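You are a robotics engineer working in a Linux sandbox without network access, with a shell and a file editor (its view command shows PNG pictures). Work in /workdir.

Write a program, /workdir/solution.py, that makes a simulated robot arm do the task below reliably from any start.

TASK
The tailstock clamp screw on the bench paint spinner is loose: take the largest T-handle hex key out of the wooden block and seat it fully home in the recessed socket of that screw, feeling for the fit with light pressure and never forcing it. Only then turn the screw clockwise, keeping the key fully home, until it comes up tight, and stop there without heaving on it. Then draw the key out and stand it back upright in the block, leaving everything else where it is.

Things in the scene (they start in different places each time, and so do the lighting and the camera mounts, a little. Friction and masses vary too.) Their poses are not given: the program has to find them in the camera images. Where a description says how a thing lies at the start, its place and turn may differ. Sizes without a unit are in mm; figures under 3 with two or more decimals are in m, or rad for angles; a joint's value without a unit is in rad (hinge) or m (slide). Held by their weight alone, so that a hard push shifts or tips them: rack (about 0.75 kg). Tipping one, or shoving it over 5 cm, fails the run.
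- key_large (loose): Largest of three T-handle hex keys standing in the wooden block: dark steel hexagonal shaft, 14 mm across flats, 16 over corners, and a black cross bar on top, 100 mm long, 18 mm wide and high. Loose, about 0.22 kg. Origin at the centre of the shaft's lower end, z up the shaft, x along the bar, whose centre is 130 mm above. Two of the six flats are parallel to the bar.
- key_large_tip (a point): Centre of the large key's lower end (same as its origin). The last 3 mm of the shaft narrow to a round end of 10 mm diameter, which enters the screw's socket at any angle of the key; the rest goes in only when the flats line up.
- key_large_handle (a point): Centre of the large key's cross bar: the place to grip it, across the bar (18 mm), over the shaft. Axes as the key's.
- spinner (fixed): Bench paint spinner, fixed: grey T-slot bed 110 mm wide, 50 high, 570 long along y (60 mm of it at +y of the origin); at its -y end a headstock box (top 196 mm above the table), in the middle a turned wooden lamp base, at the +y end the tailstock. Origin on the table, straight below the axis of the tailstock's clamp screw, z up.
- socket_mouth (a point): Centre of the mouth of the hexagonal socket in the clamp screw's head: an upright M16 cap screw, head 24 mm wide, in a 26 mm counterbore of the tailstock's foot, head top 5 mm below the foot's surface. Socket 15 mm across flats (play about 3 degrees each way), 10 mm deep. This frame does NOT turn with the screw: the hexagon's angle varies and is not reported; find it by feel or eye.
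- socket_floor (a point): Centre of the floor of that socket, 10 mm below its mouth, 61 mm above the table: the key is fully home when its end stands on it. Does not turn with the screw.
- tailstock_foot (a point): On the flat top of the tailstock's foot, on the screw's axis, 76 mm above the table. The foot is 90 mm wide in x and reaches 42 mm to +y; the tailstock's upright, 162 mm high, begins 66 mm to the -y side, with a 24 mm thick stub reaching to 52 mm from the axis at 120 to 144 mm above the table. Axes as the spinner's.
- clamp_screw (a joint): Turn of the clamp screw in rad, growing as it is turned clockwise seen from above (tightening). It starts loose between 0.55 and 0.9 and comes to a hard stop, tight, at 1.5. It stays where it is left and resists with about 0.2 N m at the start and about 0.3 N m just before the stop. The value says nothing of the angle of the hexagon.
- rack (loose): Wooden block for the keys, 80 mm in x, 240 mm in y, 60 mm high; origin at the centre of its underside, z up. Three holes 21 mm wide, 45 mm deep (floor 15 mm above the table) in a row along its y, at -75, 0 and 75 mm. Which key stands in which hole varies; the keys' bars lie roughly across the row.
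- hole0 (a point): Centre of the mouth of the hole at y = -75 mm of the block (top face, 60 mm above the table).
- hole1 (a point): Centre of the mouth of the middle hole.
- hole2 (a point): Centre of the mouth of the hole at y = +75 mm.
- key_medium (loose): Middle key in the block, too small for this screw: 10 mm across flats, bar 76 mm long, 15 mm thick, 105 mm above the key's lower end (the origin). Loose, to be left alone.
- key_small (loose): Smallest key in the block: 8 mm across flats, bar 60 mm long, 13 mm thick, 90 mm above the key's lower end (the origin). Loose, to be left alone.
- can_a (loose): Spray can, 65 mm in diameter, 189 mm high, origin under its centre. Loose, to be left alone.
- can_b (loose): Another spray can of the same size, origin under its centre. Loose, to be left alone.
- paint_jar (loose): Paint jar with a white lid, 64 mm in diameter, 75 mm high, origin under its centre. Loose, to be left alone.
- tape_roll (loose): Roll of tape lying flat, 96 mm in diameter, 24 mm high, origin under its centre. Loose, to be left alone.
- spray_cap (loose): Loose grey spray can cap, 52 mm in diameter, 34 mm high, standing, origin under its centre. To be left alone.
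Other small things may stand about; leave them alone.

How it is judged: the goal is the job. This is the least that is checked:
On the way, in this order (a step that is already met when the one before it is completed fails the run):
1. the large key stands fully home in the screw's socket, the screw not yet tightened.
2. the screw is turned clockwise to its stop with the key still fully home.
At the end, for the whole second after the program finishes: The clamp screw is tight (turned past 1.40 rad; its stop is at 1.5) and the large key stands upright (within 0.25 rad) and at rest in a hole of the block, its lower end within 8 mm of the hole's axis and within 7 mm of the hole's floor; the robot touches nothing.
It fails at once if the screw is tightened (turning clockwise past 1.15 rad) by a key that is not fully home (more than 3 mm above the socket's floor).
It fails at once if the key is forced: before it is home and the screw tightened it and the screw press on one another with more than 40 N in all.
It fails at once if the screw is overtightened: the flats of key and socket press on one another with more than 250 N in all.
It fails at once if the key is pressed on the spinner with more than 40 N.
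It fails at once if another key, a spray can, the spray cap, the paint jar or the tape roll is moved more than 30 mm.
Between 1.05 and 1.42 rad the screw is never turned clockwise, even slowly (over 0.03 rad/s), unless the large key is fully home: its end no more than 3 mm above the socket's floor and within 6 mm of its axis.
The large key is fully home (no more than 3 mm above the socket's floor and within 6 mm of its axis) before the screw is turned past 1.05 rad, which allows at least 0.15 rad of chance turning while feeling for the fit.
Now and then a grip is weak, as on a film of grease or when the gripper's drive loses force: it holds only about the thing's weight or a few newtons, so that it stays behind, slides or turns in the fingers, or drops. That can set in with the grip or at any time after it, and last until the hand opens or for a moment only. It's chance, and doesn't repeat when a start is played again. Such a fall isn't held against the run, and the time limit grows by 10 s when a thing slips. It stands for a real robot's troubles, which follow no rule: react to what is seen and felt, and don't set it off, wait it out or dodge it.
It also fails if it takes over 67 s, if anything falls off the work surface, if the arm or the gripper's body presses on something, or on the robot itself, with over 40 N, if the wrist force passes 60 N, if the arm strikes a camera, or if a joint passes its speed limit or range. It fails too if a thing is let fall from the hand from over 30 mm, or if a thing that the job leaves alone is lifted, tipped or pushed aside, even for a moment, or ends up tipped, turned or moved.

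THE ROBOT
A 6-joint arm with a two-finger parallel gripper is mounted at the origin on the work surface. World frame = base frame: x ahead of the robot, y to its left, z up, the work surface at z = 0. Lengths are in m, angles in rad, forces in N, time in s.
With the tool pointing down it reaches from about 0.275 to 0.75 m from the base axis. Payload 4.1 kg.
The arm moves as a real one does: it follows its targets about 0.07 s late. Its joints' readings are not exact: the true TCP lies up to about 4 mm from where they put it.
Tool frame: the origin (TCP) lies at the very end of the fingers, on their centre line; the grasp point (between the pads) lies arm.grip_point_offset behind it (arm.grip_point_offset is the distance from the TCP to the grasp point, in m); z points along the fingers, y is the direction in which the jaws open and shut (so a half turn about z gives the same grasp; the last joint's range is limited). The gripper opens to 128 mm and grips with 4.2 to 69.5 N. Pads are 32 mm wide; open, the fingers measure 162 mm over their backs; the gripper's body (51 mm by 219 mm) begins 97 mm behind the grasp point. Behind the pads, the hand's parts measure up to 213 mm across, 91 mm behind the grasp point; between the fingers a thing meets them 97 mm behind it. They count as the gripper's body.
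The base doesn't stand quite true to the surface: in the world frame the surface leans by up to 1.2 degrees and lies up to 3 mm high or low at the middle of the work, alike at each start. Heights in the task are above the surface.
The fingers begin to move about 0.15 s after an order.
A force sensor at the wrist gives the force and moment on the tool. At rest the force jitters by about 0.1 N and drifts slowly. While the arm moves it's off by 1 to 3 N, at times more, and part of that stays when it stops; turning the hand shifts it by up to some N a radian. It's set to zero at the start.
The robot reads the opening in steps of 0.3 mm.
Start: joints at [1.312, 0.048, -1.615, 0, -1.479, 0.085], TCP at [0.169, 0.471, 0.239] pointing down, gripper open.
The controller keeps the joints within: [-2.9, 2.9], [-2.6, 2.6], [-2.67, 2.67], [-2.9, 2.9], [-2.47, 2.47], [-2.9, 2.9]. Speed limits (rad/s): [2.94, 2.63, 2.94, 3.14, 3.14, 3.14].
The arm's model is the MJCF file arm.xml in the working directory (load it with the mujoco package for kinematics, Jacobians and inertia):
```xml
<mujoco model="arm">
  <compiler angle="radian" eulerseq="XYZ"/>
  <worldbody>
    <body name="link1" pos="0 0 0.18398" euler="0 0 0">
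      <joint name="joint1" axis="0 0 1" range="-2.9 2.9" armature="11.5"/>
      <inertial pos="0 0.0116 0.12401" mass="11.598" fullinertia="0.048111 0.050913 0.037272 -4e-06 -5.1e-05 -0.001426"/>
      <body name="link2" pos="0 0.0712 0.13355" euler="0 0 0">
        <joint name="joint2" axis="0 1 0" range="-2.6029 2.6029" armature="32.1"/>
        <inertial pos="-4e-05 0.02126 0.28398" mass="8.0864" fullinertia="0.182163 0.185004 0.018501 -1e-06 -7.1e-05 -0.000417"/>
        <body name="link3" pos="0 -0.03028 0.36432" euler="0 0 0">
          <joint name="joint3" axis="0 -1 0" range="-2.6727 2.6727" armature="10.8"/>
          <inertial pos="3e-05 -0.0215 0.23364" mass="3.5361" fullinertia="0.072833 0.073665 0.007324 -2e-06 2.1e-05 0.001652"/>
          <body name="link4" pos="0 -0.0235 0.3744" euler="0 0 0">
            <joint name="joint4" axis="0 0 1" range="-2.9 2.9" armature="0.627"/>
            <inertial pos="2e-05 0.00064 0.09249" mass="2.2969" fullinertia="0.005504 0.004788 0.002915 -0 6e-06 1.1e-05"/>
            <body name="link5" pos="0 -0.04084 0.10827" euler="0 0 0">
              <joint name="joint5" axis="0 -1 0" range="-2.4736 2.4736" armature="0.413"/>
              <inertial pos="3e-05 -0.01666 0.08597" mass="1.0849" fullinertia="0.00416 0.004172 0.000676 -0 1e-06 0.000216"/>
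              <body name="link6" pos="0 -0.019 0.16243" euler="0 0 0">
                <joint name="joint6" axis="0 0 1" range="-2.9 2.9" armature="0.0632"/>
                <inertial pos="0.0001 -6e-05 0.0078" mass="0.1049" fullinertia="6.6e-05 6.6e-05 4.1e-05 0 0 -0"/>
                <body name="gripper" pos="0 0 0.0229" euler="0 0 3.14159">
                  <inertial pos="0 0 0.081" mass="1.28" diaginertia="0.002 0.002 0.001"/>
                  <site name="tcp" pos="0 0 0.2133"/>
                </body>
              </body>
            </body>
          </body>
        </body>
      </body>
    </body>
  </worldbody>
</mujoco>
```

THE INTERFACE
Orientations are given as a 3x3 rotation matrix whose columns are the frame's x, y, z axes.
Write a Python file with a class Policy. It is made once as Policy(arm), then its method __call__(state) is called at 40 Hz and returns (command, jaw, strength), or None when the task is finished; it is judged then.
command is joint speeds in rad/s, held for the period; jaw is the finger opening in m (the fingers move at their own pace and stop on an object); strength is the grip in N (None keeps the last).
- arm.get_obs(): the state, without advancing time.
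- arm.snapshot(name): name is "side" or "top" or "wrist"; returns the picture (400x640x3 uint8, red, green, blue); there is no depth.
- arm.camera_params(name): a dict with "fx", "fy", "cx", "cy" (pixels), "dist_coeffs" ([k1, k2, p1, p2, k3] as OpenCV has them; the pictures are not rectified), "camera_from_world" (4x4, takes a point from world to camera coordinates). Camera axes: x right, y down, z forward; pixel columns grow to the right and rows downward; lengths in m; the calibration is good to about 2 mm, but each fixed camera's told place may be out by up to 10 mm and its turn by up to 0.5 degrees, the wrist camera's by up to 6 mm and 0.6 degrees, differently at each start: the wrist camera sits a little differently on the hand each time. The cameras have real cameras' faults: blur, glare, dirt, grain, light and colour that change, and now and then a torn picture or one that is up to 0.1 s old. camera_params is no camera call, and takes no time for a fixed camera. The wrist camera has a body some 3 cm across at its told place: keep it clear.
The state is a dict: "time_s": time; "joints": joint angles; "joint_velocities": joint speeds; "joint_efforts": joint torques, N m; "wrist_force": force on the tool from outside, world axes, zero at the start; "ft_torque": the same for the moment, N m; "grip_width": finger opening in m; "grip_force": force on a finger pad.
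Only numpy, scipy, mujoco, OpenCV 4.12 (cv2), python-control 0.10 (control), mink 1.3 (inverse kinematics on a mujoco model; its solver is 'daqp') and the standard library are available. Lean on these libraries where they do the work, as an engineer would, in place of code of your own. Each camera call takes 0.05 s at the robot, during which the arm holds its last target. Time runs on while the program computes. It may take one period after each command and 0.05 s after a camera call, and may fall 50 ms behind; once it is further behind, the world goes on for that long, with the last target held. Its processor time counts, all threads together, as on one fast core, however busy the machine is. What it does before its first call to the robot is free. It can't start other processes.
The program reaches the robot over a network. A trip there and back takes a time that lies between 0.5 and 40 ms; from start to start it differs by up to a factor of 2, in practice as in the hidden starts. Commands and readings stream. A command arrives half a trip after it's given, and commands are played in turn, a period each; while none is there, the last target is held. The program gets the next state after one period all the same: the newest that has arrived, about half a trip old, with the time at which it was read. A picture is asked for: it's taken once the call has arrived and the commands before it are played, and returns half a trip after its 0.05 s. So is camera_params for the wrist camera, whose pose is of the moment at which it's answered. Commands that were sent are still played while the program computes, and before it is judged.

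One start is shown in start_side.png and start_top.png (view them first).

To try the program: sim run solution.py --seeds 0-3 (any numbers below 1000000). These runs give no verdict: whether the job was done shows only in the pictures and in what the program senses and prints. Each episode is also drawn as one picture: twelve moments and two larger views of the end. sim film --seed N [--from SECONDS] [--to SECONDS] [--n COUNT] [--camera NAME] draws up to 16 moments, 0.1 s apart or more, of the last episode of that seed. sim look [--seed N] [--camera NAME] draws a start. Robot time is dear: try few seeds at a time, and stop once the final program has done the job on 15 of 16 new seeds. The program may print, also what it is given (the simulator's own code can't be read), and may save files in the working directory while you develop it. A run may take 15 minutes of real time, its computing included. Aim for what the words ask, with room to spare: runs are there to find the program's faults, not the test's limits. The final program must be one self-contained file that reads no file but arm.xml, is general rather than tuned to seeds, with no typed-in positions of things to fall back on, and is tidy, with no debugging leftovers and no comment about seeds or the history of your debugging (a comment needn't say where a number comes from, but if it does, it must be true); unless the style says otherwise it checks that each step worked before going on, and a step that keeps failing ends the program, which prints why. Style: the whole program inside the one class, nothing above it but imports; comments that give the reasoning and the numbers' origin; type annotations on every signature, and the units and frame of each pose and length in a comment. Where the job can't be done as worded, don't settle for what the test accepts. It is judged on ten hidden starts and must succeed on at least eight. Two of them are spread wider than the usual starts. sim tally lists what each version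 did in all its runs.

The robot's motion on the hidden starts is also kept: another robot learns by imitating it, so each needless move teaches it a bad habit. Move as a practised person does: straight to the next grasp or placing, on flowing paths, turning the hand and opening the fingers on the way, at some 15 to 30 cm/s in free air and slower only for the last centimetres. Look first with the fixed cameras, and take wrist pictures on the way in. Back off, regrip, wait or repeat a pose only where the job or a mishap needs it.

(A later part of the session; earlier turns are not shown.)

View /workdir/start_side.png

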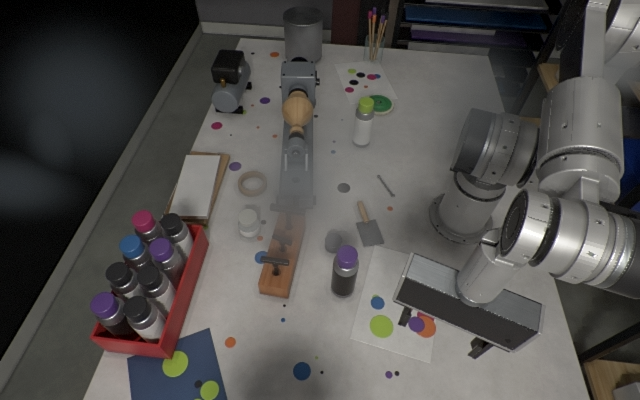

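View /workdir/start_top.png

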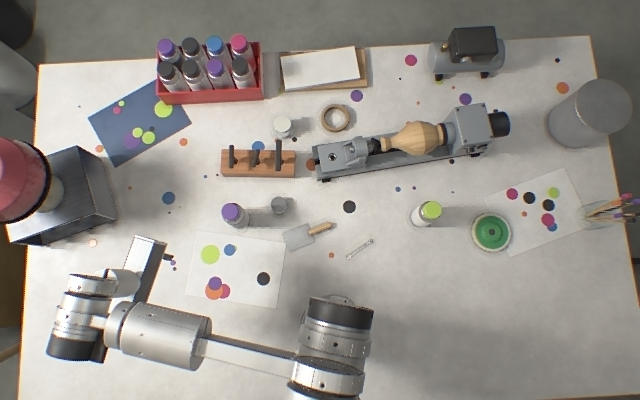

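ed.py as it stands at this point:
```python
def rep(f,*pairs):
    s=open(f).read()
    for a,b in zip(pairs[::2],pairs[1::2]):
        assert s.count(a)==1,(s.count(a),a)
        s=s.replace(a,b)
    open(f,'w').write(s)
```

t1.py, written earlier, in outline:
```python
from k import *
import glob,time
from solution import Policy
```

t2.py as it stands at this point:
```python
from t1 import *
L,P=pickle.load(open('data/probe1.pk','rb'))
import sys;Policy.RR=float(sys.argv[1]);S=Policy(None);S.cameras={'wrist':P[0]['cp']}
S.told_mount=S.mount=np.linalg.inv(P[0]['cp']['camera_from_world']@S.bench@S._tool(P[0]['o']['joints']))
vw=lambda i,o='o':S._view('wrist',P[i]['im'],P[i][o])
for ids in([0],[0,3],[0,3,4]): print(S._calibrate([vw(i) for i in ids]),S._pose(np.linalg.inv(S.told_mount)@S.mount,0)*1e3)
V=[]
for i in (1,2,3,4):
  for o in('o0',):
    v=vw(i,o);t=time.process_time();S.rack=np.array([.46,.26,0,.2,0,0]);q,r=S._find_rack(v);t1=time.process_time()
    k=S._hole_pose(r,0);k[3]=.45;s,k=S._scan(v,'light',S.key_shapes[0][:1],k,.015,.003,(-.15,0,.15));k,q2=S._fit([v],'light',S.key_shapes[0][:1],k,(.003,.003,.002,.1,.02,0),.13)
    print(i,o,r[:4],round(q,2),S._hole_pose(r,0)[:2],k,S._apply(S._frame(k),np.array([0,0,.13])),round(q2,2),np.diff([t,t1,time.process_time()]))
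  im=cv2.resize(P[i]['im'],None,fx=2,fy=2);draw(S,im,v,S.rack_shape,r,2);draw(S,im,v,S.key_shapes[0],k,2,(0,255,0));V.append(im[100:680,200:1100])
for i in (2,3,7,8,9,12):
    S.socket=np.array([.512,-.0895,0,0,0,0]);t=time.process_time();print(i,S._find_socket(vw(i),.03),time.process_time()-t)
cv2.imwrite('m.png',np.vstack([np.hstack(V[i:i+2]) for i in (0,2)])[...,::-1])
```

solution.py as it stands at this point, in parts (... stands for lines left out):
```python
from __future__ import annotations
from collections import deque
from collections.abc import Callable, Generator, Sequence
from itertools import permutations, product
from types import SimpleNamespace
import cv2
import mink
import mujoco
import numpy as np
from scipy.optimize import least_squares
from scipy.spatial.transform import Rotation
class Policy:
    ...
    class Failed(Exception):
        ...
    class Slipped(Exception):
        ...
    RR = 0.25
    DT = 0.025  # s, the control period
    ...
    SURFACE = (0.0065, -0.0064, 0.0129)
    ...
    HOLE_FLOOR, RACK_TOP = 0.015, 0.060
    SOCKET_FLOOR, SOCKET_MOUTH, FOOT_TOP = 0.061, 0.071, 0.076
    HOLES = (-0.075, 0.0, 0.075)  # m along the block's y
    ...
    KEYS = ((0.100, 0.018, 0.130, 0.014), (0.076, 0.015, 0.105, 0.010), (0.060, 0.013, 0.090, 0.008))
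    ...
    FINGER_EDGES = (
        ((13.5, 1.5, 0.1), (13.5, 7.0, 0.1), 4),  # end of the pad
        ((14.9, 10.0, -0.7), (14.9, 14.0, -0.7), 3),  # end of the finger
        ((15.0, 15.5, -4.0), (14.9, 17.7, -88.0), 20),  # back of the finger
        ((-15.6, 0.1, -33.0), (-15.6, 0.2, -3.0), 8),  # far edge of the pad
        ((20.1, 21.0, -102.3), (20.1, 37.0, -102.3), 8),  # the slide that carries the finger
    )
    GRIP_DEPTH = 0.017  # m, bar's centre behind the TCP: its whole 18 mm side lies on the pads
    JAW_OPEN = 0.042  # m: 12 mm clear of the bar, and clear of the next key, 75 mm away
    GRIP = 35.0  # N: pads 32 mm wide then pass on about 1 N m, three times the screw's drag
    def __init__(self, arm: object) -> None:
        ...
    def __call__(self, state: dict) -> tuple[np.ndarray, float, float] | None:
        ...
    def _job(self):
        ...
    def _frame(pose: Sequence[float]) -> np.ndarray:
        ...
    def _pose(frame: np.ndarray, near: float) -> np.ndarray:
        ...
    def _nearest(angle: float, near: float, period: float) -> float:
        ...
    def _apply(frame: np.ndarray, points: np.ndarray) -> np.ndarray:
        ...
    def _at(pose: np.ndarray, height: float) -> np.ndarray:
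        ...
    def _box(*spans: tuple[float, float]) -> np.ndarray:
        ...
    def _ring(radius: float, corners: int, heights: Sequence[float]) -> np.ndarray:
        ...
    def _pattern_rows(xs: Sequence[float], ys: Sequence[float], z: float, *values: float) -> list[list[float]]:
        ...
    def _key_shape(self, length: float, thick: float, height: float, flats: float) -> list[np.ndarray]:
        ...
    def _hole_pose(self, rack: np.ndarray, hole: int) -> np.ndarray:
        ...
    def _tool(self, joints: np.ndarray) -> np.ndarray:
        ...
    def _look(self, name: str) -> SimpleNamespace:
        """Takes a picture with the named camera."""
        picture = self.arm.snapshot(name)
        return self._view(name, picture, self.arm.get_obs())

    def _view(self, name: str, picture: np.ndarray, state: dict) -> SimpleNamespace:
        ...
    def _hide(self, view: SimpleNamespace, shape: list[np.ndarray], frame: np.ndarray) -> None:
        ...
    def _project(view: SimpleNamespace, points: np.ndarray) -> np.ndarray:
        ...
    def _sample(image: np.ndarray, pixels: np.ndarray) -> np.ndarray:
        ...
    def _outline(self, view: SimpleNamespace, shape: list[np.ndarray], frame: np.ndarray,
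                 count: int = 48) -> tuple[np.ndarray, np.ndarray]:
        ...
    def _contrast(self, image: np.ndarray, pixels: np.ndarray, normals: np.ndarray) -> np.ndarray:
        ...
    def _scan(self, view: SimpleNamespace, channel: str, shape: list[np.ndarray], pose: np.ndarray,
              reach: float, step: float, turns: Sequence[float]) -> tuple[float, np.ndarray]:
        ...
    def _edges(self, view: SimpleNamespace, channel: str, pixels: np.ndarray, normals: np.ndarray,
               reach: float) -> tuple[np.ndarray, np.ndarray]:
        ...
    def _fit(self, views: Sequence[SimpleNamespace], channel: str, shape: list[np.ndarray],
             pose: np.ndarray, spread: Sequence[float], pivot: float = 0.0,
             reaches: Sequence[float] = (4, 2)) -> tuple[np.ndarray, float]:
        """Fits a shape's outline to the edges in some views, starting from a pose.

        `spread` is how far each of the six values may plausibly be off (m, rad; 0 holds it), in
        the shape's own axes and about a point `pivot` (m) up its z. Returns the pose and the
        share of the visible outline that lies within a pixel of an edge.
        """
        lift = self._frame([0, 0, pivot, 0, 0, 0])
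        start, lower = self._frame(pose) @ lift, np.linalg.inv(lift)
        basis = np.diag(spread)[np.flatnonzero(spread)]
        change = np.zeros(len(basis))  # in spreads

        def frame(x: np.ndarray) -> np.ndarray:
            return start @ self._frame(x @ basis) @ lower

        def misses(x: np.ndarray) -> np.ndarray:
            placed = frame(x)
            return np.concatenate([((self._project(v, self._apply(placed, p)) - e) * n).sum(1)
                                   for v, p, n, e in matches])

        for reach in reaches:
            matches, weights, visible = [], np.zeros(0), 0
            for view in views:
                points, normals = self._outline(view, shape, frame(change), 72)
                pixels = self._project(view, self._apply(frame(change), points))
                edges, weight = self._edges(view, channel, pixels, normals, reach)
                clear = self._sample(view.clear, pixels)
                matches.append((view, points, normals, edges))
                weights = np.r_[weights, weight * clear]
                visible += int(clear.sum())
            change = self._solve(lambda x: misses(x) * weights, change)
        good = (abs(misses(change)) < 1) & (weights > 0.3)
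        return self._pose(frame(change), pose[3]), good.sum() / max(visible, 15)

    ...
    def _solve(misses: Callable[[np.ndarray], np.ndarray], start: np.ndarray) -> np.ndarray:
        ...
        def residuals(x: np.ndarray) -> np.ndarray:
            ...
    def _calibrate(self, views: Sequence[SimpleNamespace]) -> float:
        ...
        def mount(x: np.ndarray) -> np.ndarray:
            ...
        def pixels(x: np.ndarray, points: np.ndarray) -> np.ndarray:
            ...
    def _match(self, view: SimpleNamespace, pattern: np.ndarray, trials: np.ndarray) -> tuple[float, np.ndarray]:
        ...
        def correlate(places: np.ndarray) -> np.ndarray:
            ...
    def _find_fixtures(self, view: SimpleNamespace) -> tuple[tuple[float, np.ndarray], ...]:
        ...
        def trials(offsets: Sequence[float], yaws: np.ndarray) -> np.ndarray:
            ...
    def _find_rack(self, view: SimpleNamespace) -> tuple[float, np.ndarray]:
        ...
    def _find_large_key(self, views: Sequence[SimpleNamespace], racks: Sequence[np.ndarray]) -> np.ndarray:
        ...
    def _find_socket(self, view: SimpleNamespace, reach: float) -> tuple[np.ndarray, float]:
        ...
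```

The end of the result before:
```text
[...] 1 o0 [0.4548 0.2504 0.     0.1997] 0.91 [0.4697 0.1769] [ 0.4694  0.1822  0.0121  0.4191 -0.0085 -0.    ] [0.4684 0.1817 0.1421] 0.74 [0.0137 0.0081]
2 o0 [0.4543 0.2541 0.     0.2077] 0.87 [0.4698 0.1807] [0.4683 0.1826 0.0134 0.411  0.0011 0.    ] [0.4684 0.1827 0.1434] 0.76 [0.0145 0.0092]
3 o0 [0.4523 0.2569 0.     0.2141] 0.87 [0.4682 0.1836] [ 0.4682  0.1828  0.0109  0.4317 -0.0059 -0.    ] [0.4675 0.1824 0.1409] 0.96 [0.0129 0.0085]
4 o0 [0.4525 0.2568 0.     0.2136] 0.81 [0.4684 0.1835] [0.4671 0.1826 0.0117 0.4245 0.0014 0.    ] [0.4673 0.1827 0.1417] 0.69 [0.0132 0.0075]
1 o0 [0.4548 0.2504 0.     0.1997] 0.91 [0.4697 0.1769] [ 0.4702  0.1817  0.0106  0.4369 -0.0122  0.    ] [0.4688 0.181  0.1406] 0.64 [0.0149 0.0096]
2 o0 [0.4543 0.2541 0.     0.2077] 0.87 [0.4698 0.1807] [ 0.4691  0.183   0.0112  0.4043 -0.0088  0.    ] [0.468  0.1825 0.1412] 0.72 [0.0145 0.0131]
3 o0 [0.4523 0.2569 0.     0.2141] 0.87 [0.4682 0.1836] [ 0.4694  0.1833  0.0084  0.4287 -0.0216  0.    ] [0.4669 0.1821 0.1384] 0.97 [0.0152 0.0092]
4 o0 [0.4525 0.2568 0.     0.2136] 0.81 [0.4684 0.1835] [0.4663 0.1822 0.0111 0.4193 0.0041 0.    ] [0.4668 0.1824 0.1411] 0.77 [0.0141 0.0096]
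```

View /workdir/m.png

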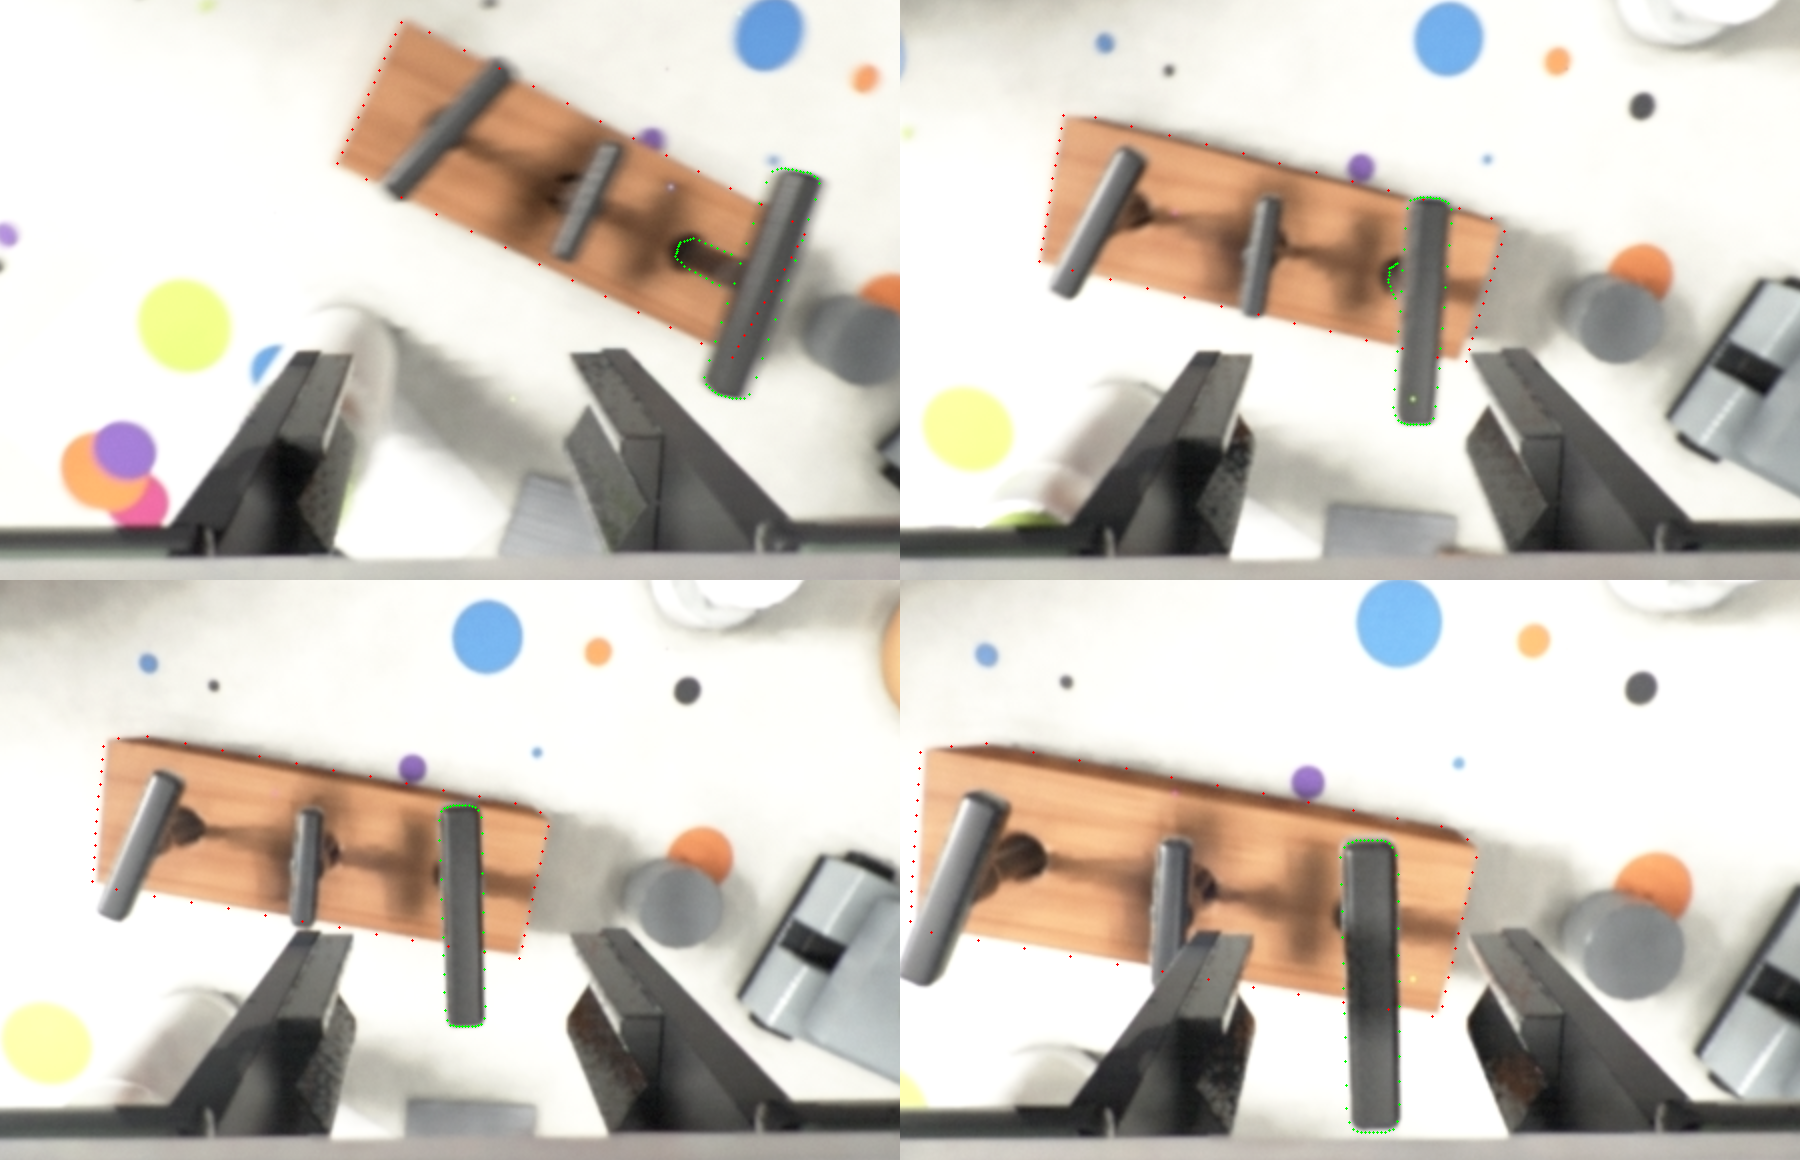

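```bash
cd /workdir; python - <<'E'
from ed import rep
rep('p_img.py',"change = np.zeros(len(basis))  # in spreads","change = np.zeros(len(basis) + 1)  # in spreads; the last is how far glare eats into edges",
"self._frame(x @ basis)","self._frame(x[:-1] @ basis)","for v, p, n, e in matches])","for v, p, n, e in matches]) - 0.3 * x[-1]")
rep('p_head.py','RR = 0.25','RR = 0.3')
E
cat p_head.py p_job.py p_geo.py p_img.py > solution.py; export OMP_NUM_THREADS=1
cat > t3.py <<'E'
from t1 import *
for f,ids,r0,h in(('data/probe1.pk',(3,4),[.46,.26,0,.2,0,0],0),('data/cal_154833.pk',(5,7,8),[.52,.38,0,-.04,0,0],0),('data/cal_156041.pk',(7,8),[.62,.255,0,-.05,0,0],1)):
  L,P=pickle.load(open(f,'rb'))
  S=Policy(None);S.cameras={'wrist':P[0]['cp']}
  S.told_mount=S.mount=np.linalg.inv(P[0]['cp']['camera_from_world']@S.bench@S._tool(P[0]['o']['joints']))
  vw=lambda i,o='o':S._view('wrist',P[i]['im'],P[i][o])
  S._calibrate([vw(0)]);S._calibrate([vw(0),vw(ids[0])]);print((S.mount-S.told_mount)[:3,3]*1e3)
  so=S._solve
  def sv(*a):
      S.last=so(*a);return S.last
  S._solve=sv
  for i in ids:
    v=vw(i);S.rack=np.array(r0);q,r=S._find_rack(v)
    print(S._fit([v],'blue',S.rack_shape,r,(.003,.003,.01,.03,0,0),reaches=(5,4,3)),S.last[-1]*.3,S._hole_pose(r,h)[:2])
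    k=S._hole_pose(r,h);s,k=S._scan(v,'light',S.key_shapes[0][:1],k,.015,.003,np.linspace(-.6,.6,13));print('   ',S._fit([v],'light',S.key_shapes[0][:1],k,(.003,.003,.01,.1,0,0),.13,(5,3,2)),S.last[-1]*.3)
E
python t3.py
```

```text
[ 1.1374 -2.48    2.5757]
(array([ 0.4531,  0.2563, -0.0036,  0.2117,  0.    ,  0.    ]), np.float64(0.855072463768116)) 0.30539933782061135 [0.4689 0.183 ]
    (array([0.4677, 0.1822, 0.0112, 0.4268, 0.    , 0.    ]), np.float64(0.9861111111111112)) 0.5397547838541412
(array([ 0.4535,  0.2566, -0.0029,  0.2118,  0.    ,  0.    ]), np.float64(0.8823529411764706)) 0.30482743243987326 [0.4692 0.1833]
    (array([0.4667, 0.1813, 0.0038, 0.4258, 0.    , 0.    ]), np.float64(0.98)) 0.38365599601884626
[-3.5125  0.1276 -3.8282]
(array([ 0.5258,  0.3763, -0.0038, -0.044 ,  0.    ,  0.    ]), np.float64(0.5694444444444444)) -0.1727189339680557 [0.5217 0.3016]
    (array([0.5221, 0.3016, 0.0137, 0.2373, 0.    , 0.    ]), np.float64(0.9583333333333334)) 0.036707236404683194
(array([ 0.5255,  0.3775, -0.0022, -0.0441,  0.    ,  0.    ]), np.float64(0.75)) -0.017097924173020394 [0.5222 0.3027]
    (array([0.522 , 0.301 , 0.0108, 0.2363, 0.    , 0.    ]), np.float64(0.9861111111111112)) -0.20638782747669893
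(array([ 0.5232,  0.3738, -0.0067, -0.0366,  0.    ,  0.    ]), np.float64(0.6388888888888888)) 0.12930099524225297 [0.5211 0.2982]
    (array([0.5214, 0.3056, 0.0075, 0.2493, 0.    , 0.    ]), np.float64(0.8431372549019608)) 0.38652886751363136
[ 2.5332 -0.557  -0.5089]
(array([ 0.61  ,  0.2496,  0.0007, -0.0426,  0.    ,  0.    ]), np.float64(0.9027777777777778)) 0.33570924505177463 [0.61   0.2496]
    (array([0.6106, 0.2476, 0.0128, 0.2361, 0.    , 0.    ]), np.float64(0.9583333333333334)) -0.11318337320414369
(array([ 0.6093,  0.2501, -0.0015, -0.0419,  0.    ,  0.    ]), np.float64(0.9444444444444444)) 0.18971979695359845 [0.6092 0.2501]
    (array([0.6091, 0.2502, 0.0151, 0.2398, 0.    , 0.    ]), np.float64(0.8888888888888888)) 0.2982664268051969
```

```bash
cd /workdir; python - <<'E'
from ed import rep
rep('p_head.py','(0.0065,','(0.0045,')
rep('p_img.py','''        picture = self.arm.snapshot(name)
        return self._view(name, picture, self.arm.get_obs())''','''        before = self.arm.get_obs()
        picture = self.arm.snapshot(name)
        return self._view(name, picture, before)''')
E
cat > p_mot.py <<'E'
    # ------------------------------------------------------------------ moving and feeling

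    @staticmethod
    def _progress(stroke: SimpleNamespace) -> float:
        """Share of a stroke that is done: the minimum-jerk profile of a person's reach."""
        u = min(max(stroke.time / stroke.duration, 0.0), 1.0)
        return u ** 3 * (10 - 15 * u + 6 * u * u)

    def _goal(self) -> np.ndarray:
        """The pose at which the strokes under way will end."""
        return self.pose + sum((1 - self._progress(s)) * s.change for s in self.strokes)

    def _time_left(self) -> float:
        """Seconds until the strokes under way end."""
        return max((s.duration - s.time for s in self.strokes), default=0.0)

    def _stroke(self, goal: np.ndarray, duration: float | None = None, delay: float = 0.0) -> None:
        """Adds a straight stroke on to a pose. Strokes that overlap in time make a rounded path."""
        change = goal - self._goal()
        if duration is None:  # peaks at about 0.3 m/s and 1.5 rad/s
            duration = 0.35 + max(np.linalg.norm(change[:3]) / 0.21, np.linalg.norm(change[3:]) / 1.0)
        self.strokes.append(SimpleNamespace(change=change, duration=duration, time=-delay))

    def _advance(self) -> None:
        """Moves the commanded pose one period along the strokes."""
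        for stroke in self.strokes:
            done = self._progress(stroke)
            stroke.time += self.DT
            self.pose = self.pose + (self._progress(stroke) - done) * stroke.change
        self.strokes = [s for s in self.strokes if s.time < s.duration]

    def _tick(self) -> Generator[None, None, None]:
        """One control period, watching that a held key is still between the fingers."""
        self._advance()
        yield
        if self.holding and self.state["grip_width"] < 0.012:
            raise self.Slipped

    def _run(self, until: float = 0.0) -> Generator[None, None, None]:
        """Follows the strokes until they have that many seconds left."""
        while self._time_left() > until:
            yield from self._tick()

    def _wait(self, seconds: float) -> Generator[None, None, None]:
        """Lets time pass; strokes under way go on."""
        for _ in range(round(seconds / self.DT)):
            yield from self._tick()

    def _actual(self) -> np.ndarray:
        """Pose of the key as the joints' readings put it."""
        return self._pose(self._tool(self.state["joints"]) @ self.hold, self.pose[3])

    def _set_hold(self, hold: np.ndarray) -> None:
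        """Takes a new frame of the key in the tool (m) without moving the hand."""
        self.pose = self._pose(self._frame(self.pose) @ np.linalg.solve(self.hold, hold), self.pose[3])
        self.hold = hold

    def _zero_sensor(self) -> None:
        """Takes the latest readings as no contact: the sensor's zero shifts with every move."""
        self.tare = np.mean(self.wrenches, 0)

    def _felt(self) -> tuple[np.ndarray, float, float]:
        """Sideways force on the tip (N, x and y), upward force (N), anticlockwise moment (N m).

        The sideways force comes from the moments, which drift far less than the forces do.
        """
        wrench = (self.wrenches[-1] + self.wrenches[-2]) / 2 - self.tare
        lever = 0.2133 + self.hold[2, 3]  # m, from the hand's flange (arm.xml) to the key's tip
        return np.array([-wrench[4], wrench[3]]) / lever, wrench[2], wrench[5]

    def _yield_to(self, side: np.ndarray, rise: float, turn: float = 0.0) -> Generator[None, None, None]:
        """One period at a speed up (m/s) and about z (rad/s), giving way to a sideways force (N)."""
        give = np.clip(0.0015 * (side - np.clip(side, -0.25, 0.25)), -0.006, 0.006)
        self.pose = self.pose + np.r_[give, rise, turn, 0, 0] * self.DT
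        yield from self._tick()

E
cat > p_job.py <<'E'
    def _job(self):
        key = self._survey()
        self._stroke(self._at(key, 0.11))
        yield from self._run(0.3)
        self._stroke(key, 1.2, 0.1)
        views=[self.first]
        for pause in (0, 0.25):
            yield from self._wait(pause)
            v = self._look("wrist"); views.append(v)
            if not pause: print('cal',self._calibrate(views))
            q, self.rack = self._find_rack(v)
            k = self._hole_pose(self.rack, self.hole); k[3]=key[3]
            s,k=self._scan(v,'light',self.key_shapes[0][:1],k,.018,.003,(-.2,-.1,0,.1,.2))
            key,q2=self._fit([v],'light',self.key_shapes[0][:1],k,(.003,.003,.001,.1,0,0),.13,(5,2))
            print(q,self._hole_pose(self.rack, self.hole),s,q2,key)
        self._stroke(self._at(key,self.HOLE_FLOOR),0.6)
        yield from self._run(0.1)
        self.jaw=0
        yield from self._wait(0.55)
        print(self._actual(),self.state['grip_width'],self.state['grip_force'])
        h=np.linalg.solve(self._tool(self.state['joints']),self._frame(self._at(key,self.HOLE_FLOOR)))
        self._set_hold(self._frame([h[0,3],0,h[2,3],0,0,np.pi]))
        self.holding=True
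        self._look("wrist")
        self._stroke(self._at(self.pose,.2),1.2)
        yield from self._wait(.55)
        vp=np.r_[self.socket[:2]+[0,.045],.2,0,0,0]
        self._stroke(vp)
        yield from self._run(.9)
        self._stroke(self._at(vp,.10),1.0)
        for u in (.3,.1,0):
            yield from self._run(u)
            v=self._look("wrist");self._hide(v,self.key_shapes[0][:1],v.tool@self.hold)
            self.socket,q=self._find_socket(v,.03 if u>.2 else .006);print(self.socket,q)
        g=self._at(self.socket,.078);g[3]=self._nearest(g[3],0.1,np.pi/3)
        self._stroke(g,.9)
        yield from self._run()
        yield from self._wait(.3)
        self._look("wrist");self._look("side")
        self._zero_sensor();print('seat',self.state['time_s'],self._actual())
        n=0
        for i in range(240):
            side,up,tw=self._felt()
            n=n+1 if up>2 else 0
            if n>25: break
            yield from self._yield_to(side,-.006 if up<1.5 else .0002*(up-5),np.clip(tw*.8,-.1,.1))
        print('seated',self.state['time_s'],self._actual())
        if self._actual()[2]<.064:
            for i in range(200):
                side,up,tw=self._felt()
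                if tw>.45:break
                yield from self._yield_to(side,.0002*(up-5),-.3)
            print('tight',self.state['time_s'],self._actual())
            yield from self._wait(.2)
            for i in range(30):
                side,up,tw=self._felt()
                yield from self._yield_to(side,.0002*(up),np.clip(tw*.8,-.3,.3))
        for i in range(30):
            side,up,tw=self._felt()
            yield from self._yield_to(side,.02 if up>-8 else 0)
        self._stroke(self._at(self.pose,.2),1.)
        yield from self._wait(.3)
        g=self._hole_pose(self.rack,self.hole)
        self._stroke(self._at(g,.2))
        yield from self._run(.6)
        self._stroke(self._at(g,.068),1.1)
        yield from self._run()
        yield from self._wait(.2)
        self._look("wrist");self._look("side")
        self._zero_sensor()
        for i in range(200):
            side,up,tw=self._felt()
            if up>3:break
            yield from self._yield_to(side,-.04 if .021<self.pose[2]<.054 else -.012)
        print('down',self.state['time_s'],self._actual())
        self.holding=False;self.jaw=self.JAW_OPEN
        yield from self._wait(.35)
        self._stroke(self._at(self.pose,.07))
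        yield from self._run()
        self._look("wrist")

    def _survey(self) -> np.ndarray:
        """Finds everything from the start pose; returns the large key's rough pose."""
        self.commanded.update(self.state["joints"])
        self.pose = self._actual()
        self.cameras = {name: self.arm.camera_params(name) for name in ("wrist", "top", "side")}
        self.told_mount = self.mount = np.linalg.inv(
            self.cameras["wrist"]["camera_from_world"] @ self.bench @ self._tool(self.state["joints"]))
        self.first, *fixed = (self._look(name) for name in self.cameras)
        print(self._calibrate([self.first]))
        (a, self.rack), (b, self.socket) = self._find_fixtures(fixed[0])
        racks = [self._find_rack(v)[1] for v in fixed]
        self.rack=np.mean(racks,0)
        return self._find_large_key(fixed, racks)

E
cat > p_dev.py <<'E'


import pickle as _pk, time as _time
np.set_printoptions(precision=4,suppress=True,linewidth=170,legacy='1.25')
_Base=Policy
class _Arm:
    def __init__(s,a): s.a=a; s.pics=[]
    def __getattr__(s,n): return getattr(s.a,n)
    def snapshot(s,n):
        o0=s.a.get_obs(); im=s.a.snapshot(n); s.pics.append(dict(n=n,im=im,o0=o0,o=s.a.get_obs(),hold=s.p.hold.copy(),holding=s.p.holding,socket=s.p.socket.copy(),rack=s.p.rack.copy())); return im
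class Policy(_Base):
    def __init__(s,arm):
        a=_Arm(arm); a.p=s; super().__init__(a); s.log=[]
    def __call__(s,st):
        try: r=super().__call__(st)
        except Exception:
            import traceback; print(traceback.format_exc()); r=None
        g=s.job;names=[]
        while g is not None and hasattr(g,'gi_code'): names.append(g.gi_code.co_name); g=g.gi_yieldfrom
        s.log.append(dict(st,pose=s.pose.copy(),hold=s.hold,tare=s.tare,step=names[1:]))
        if r is None or len(s.log)%40==0 and s.strokes==[] and False or st['time_s']>66:
            tag=int(s.cameras['top']['camera_from_world'][2][3]*1e5); print('TAG',tag)
            _pk.dump(dict(log=s.log,pics=s.arm.pics,cams=s.cameras,mount=s.mount,told=s.told_mount,hole=s.hole),open(f'data/run_{tag}.pk','wb')); return None
        return r
E
cat > b.sh <<'E'
cat p_head.py p_job.py p_mot.py p_geo.py p_img.py > solution.py; cat solution.py p_dev.py > dev.py
E
cat > go.sh <<'E'
sh b.sh; sim run ${2:-dev.py} --seeds $1 > out.txt; cat out.txt >> all.txt; grep -v 'drawn\|printed:' out.txt | sed 's/(forces smoothed.*limit)//'
awk '/^seed [0-9]+:/{s=$2+0} /TAG/{system("mv data/run_"$2".pk data/s"s".pk")}' out.txt
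E
cat > pl.py <<'E'
from t1 import *
import sys,matplotlib.pyplot as plt
d=pickle.load(open(f'data/s{sys.argv[1]}.pk','rb'));S=Policy(None)
a,b=(float(x) for x in sys.argv[2:4]) if len(sys.argv)>2 else (0,99)
L=[l for l in d['log'] if a<=l['time_s']<=b];t=[l['time_s'] for l in L]
A=np.array([S._pose(S._tool(l['joints'])@l['hold'],l['pose'][3]) for l in L]);C=np.array([l['pose'] for l in L]);W=np.array([np.r_[l['wrist_force'],l['ft_torque']]-l['tare'] for l in L])
f,x=plt.subplots(6,figsize=(16,14),sharex=True);m=np.median(C[:,:2],0)
x[0].plot(t,(A[:,:2]-m)*1e3);x[0].set_prop_cycle(None);x[0].plot(t,(C[:,:2]-m)*1e3,'--');x[1].plot(t,A[:,2]*1e3,t,C[:,2]*1e3,'--');x[2].plot(t,A[:,3],t,C[:,3],'--');x[3].plot(t,W[:,:3]);x[4].plot(t,W[:,3:],'.-',ms=3);x[5].plot(t,[(min(l['grip_width']*1e3,50),l['grip_force']) for l in L])
for i in range(1,len(L)):
    if L[i]['step'][:1]!=L[i-1]['step'][:1]: x[0].axvline(t[i],c='k',lw=.5);x[0].text(t[i],0,str(L[i]['step'][:1]),rotation=90,size=8)
for y in x:y.grid()
plt.tight_layout();plt.savefig('m.png',dpi=90)
E
sh go.sh 0; python pl.py 0 7.5 19
```

View /workdir/m.png

```text
seed 0: ran (18.47 s, 0.22 s of it while the program computed)
  peaks : {'wrist_N': 15.78, 'joint_speed': 0.42}
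    0.8023255813953488
    cal 0.872093023255814
    0.8345698383245893 [0.4685 0.1823 0.015  0.2108 0.     0.    ] 10.42658519744873 0.9861111111111112 [0.4683 0.1824 0.0152 0.4211 0.     0.    ]
    0.8451385202819839 [0.4684 0.1827 0.015  0.2119 0.     0.    ] 10.21826171875 0.9861111111111112 [0.4678 0.1823 0.0141 0.427  0.     0.    ]
    [ 0.4687  0.1826  0.0157  0.427  -0.0016 -0.0001] 0.017992 34.996079206466675
    [ 0.5042 -0.0903  0.     -0.3718  0.      0.    ] 0.8055555555555556
    [ 0.5053 -0.0901  0.     -0.3435  0.      0.    ] 0.8346456692913385
    [ 0.5055 -0.0901  0.     -0.4972  0.      0.    ] 0.7307692307692307
    seat 7.8 [ 0.5066 -0.0904  0.0789  0.5498 -0.0015 -0.0013]
    seated 9.9833 [ 0.5063 -0.0903  0.0701  0.5642 -0.001  -0.0011]
    down 16.1417 [ 0.4692  0.183   0.0148  0.2118 -0.0013  0.0001]
    TAG 153105
1 run
```

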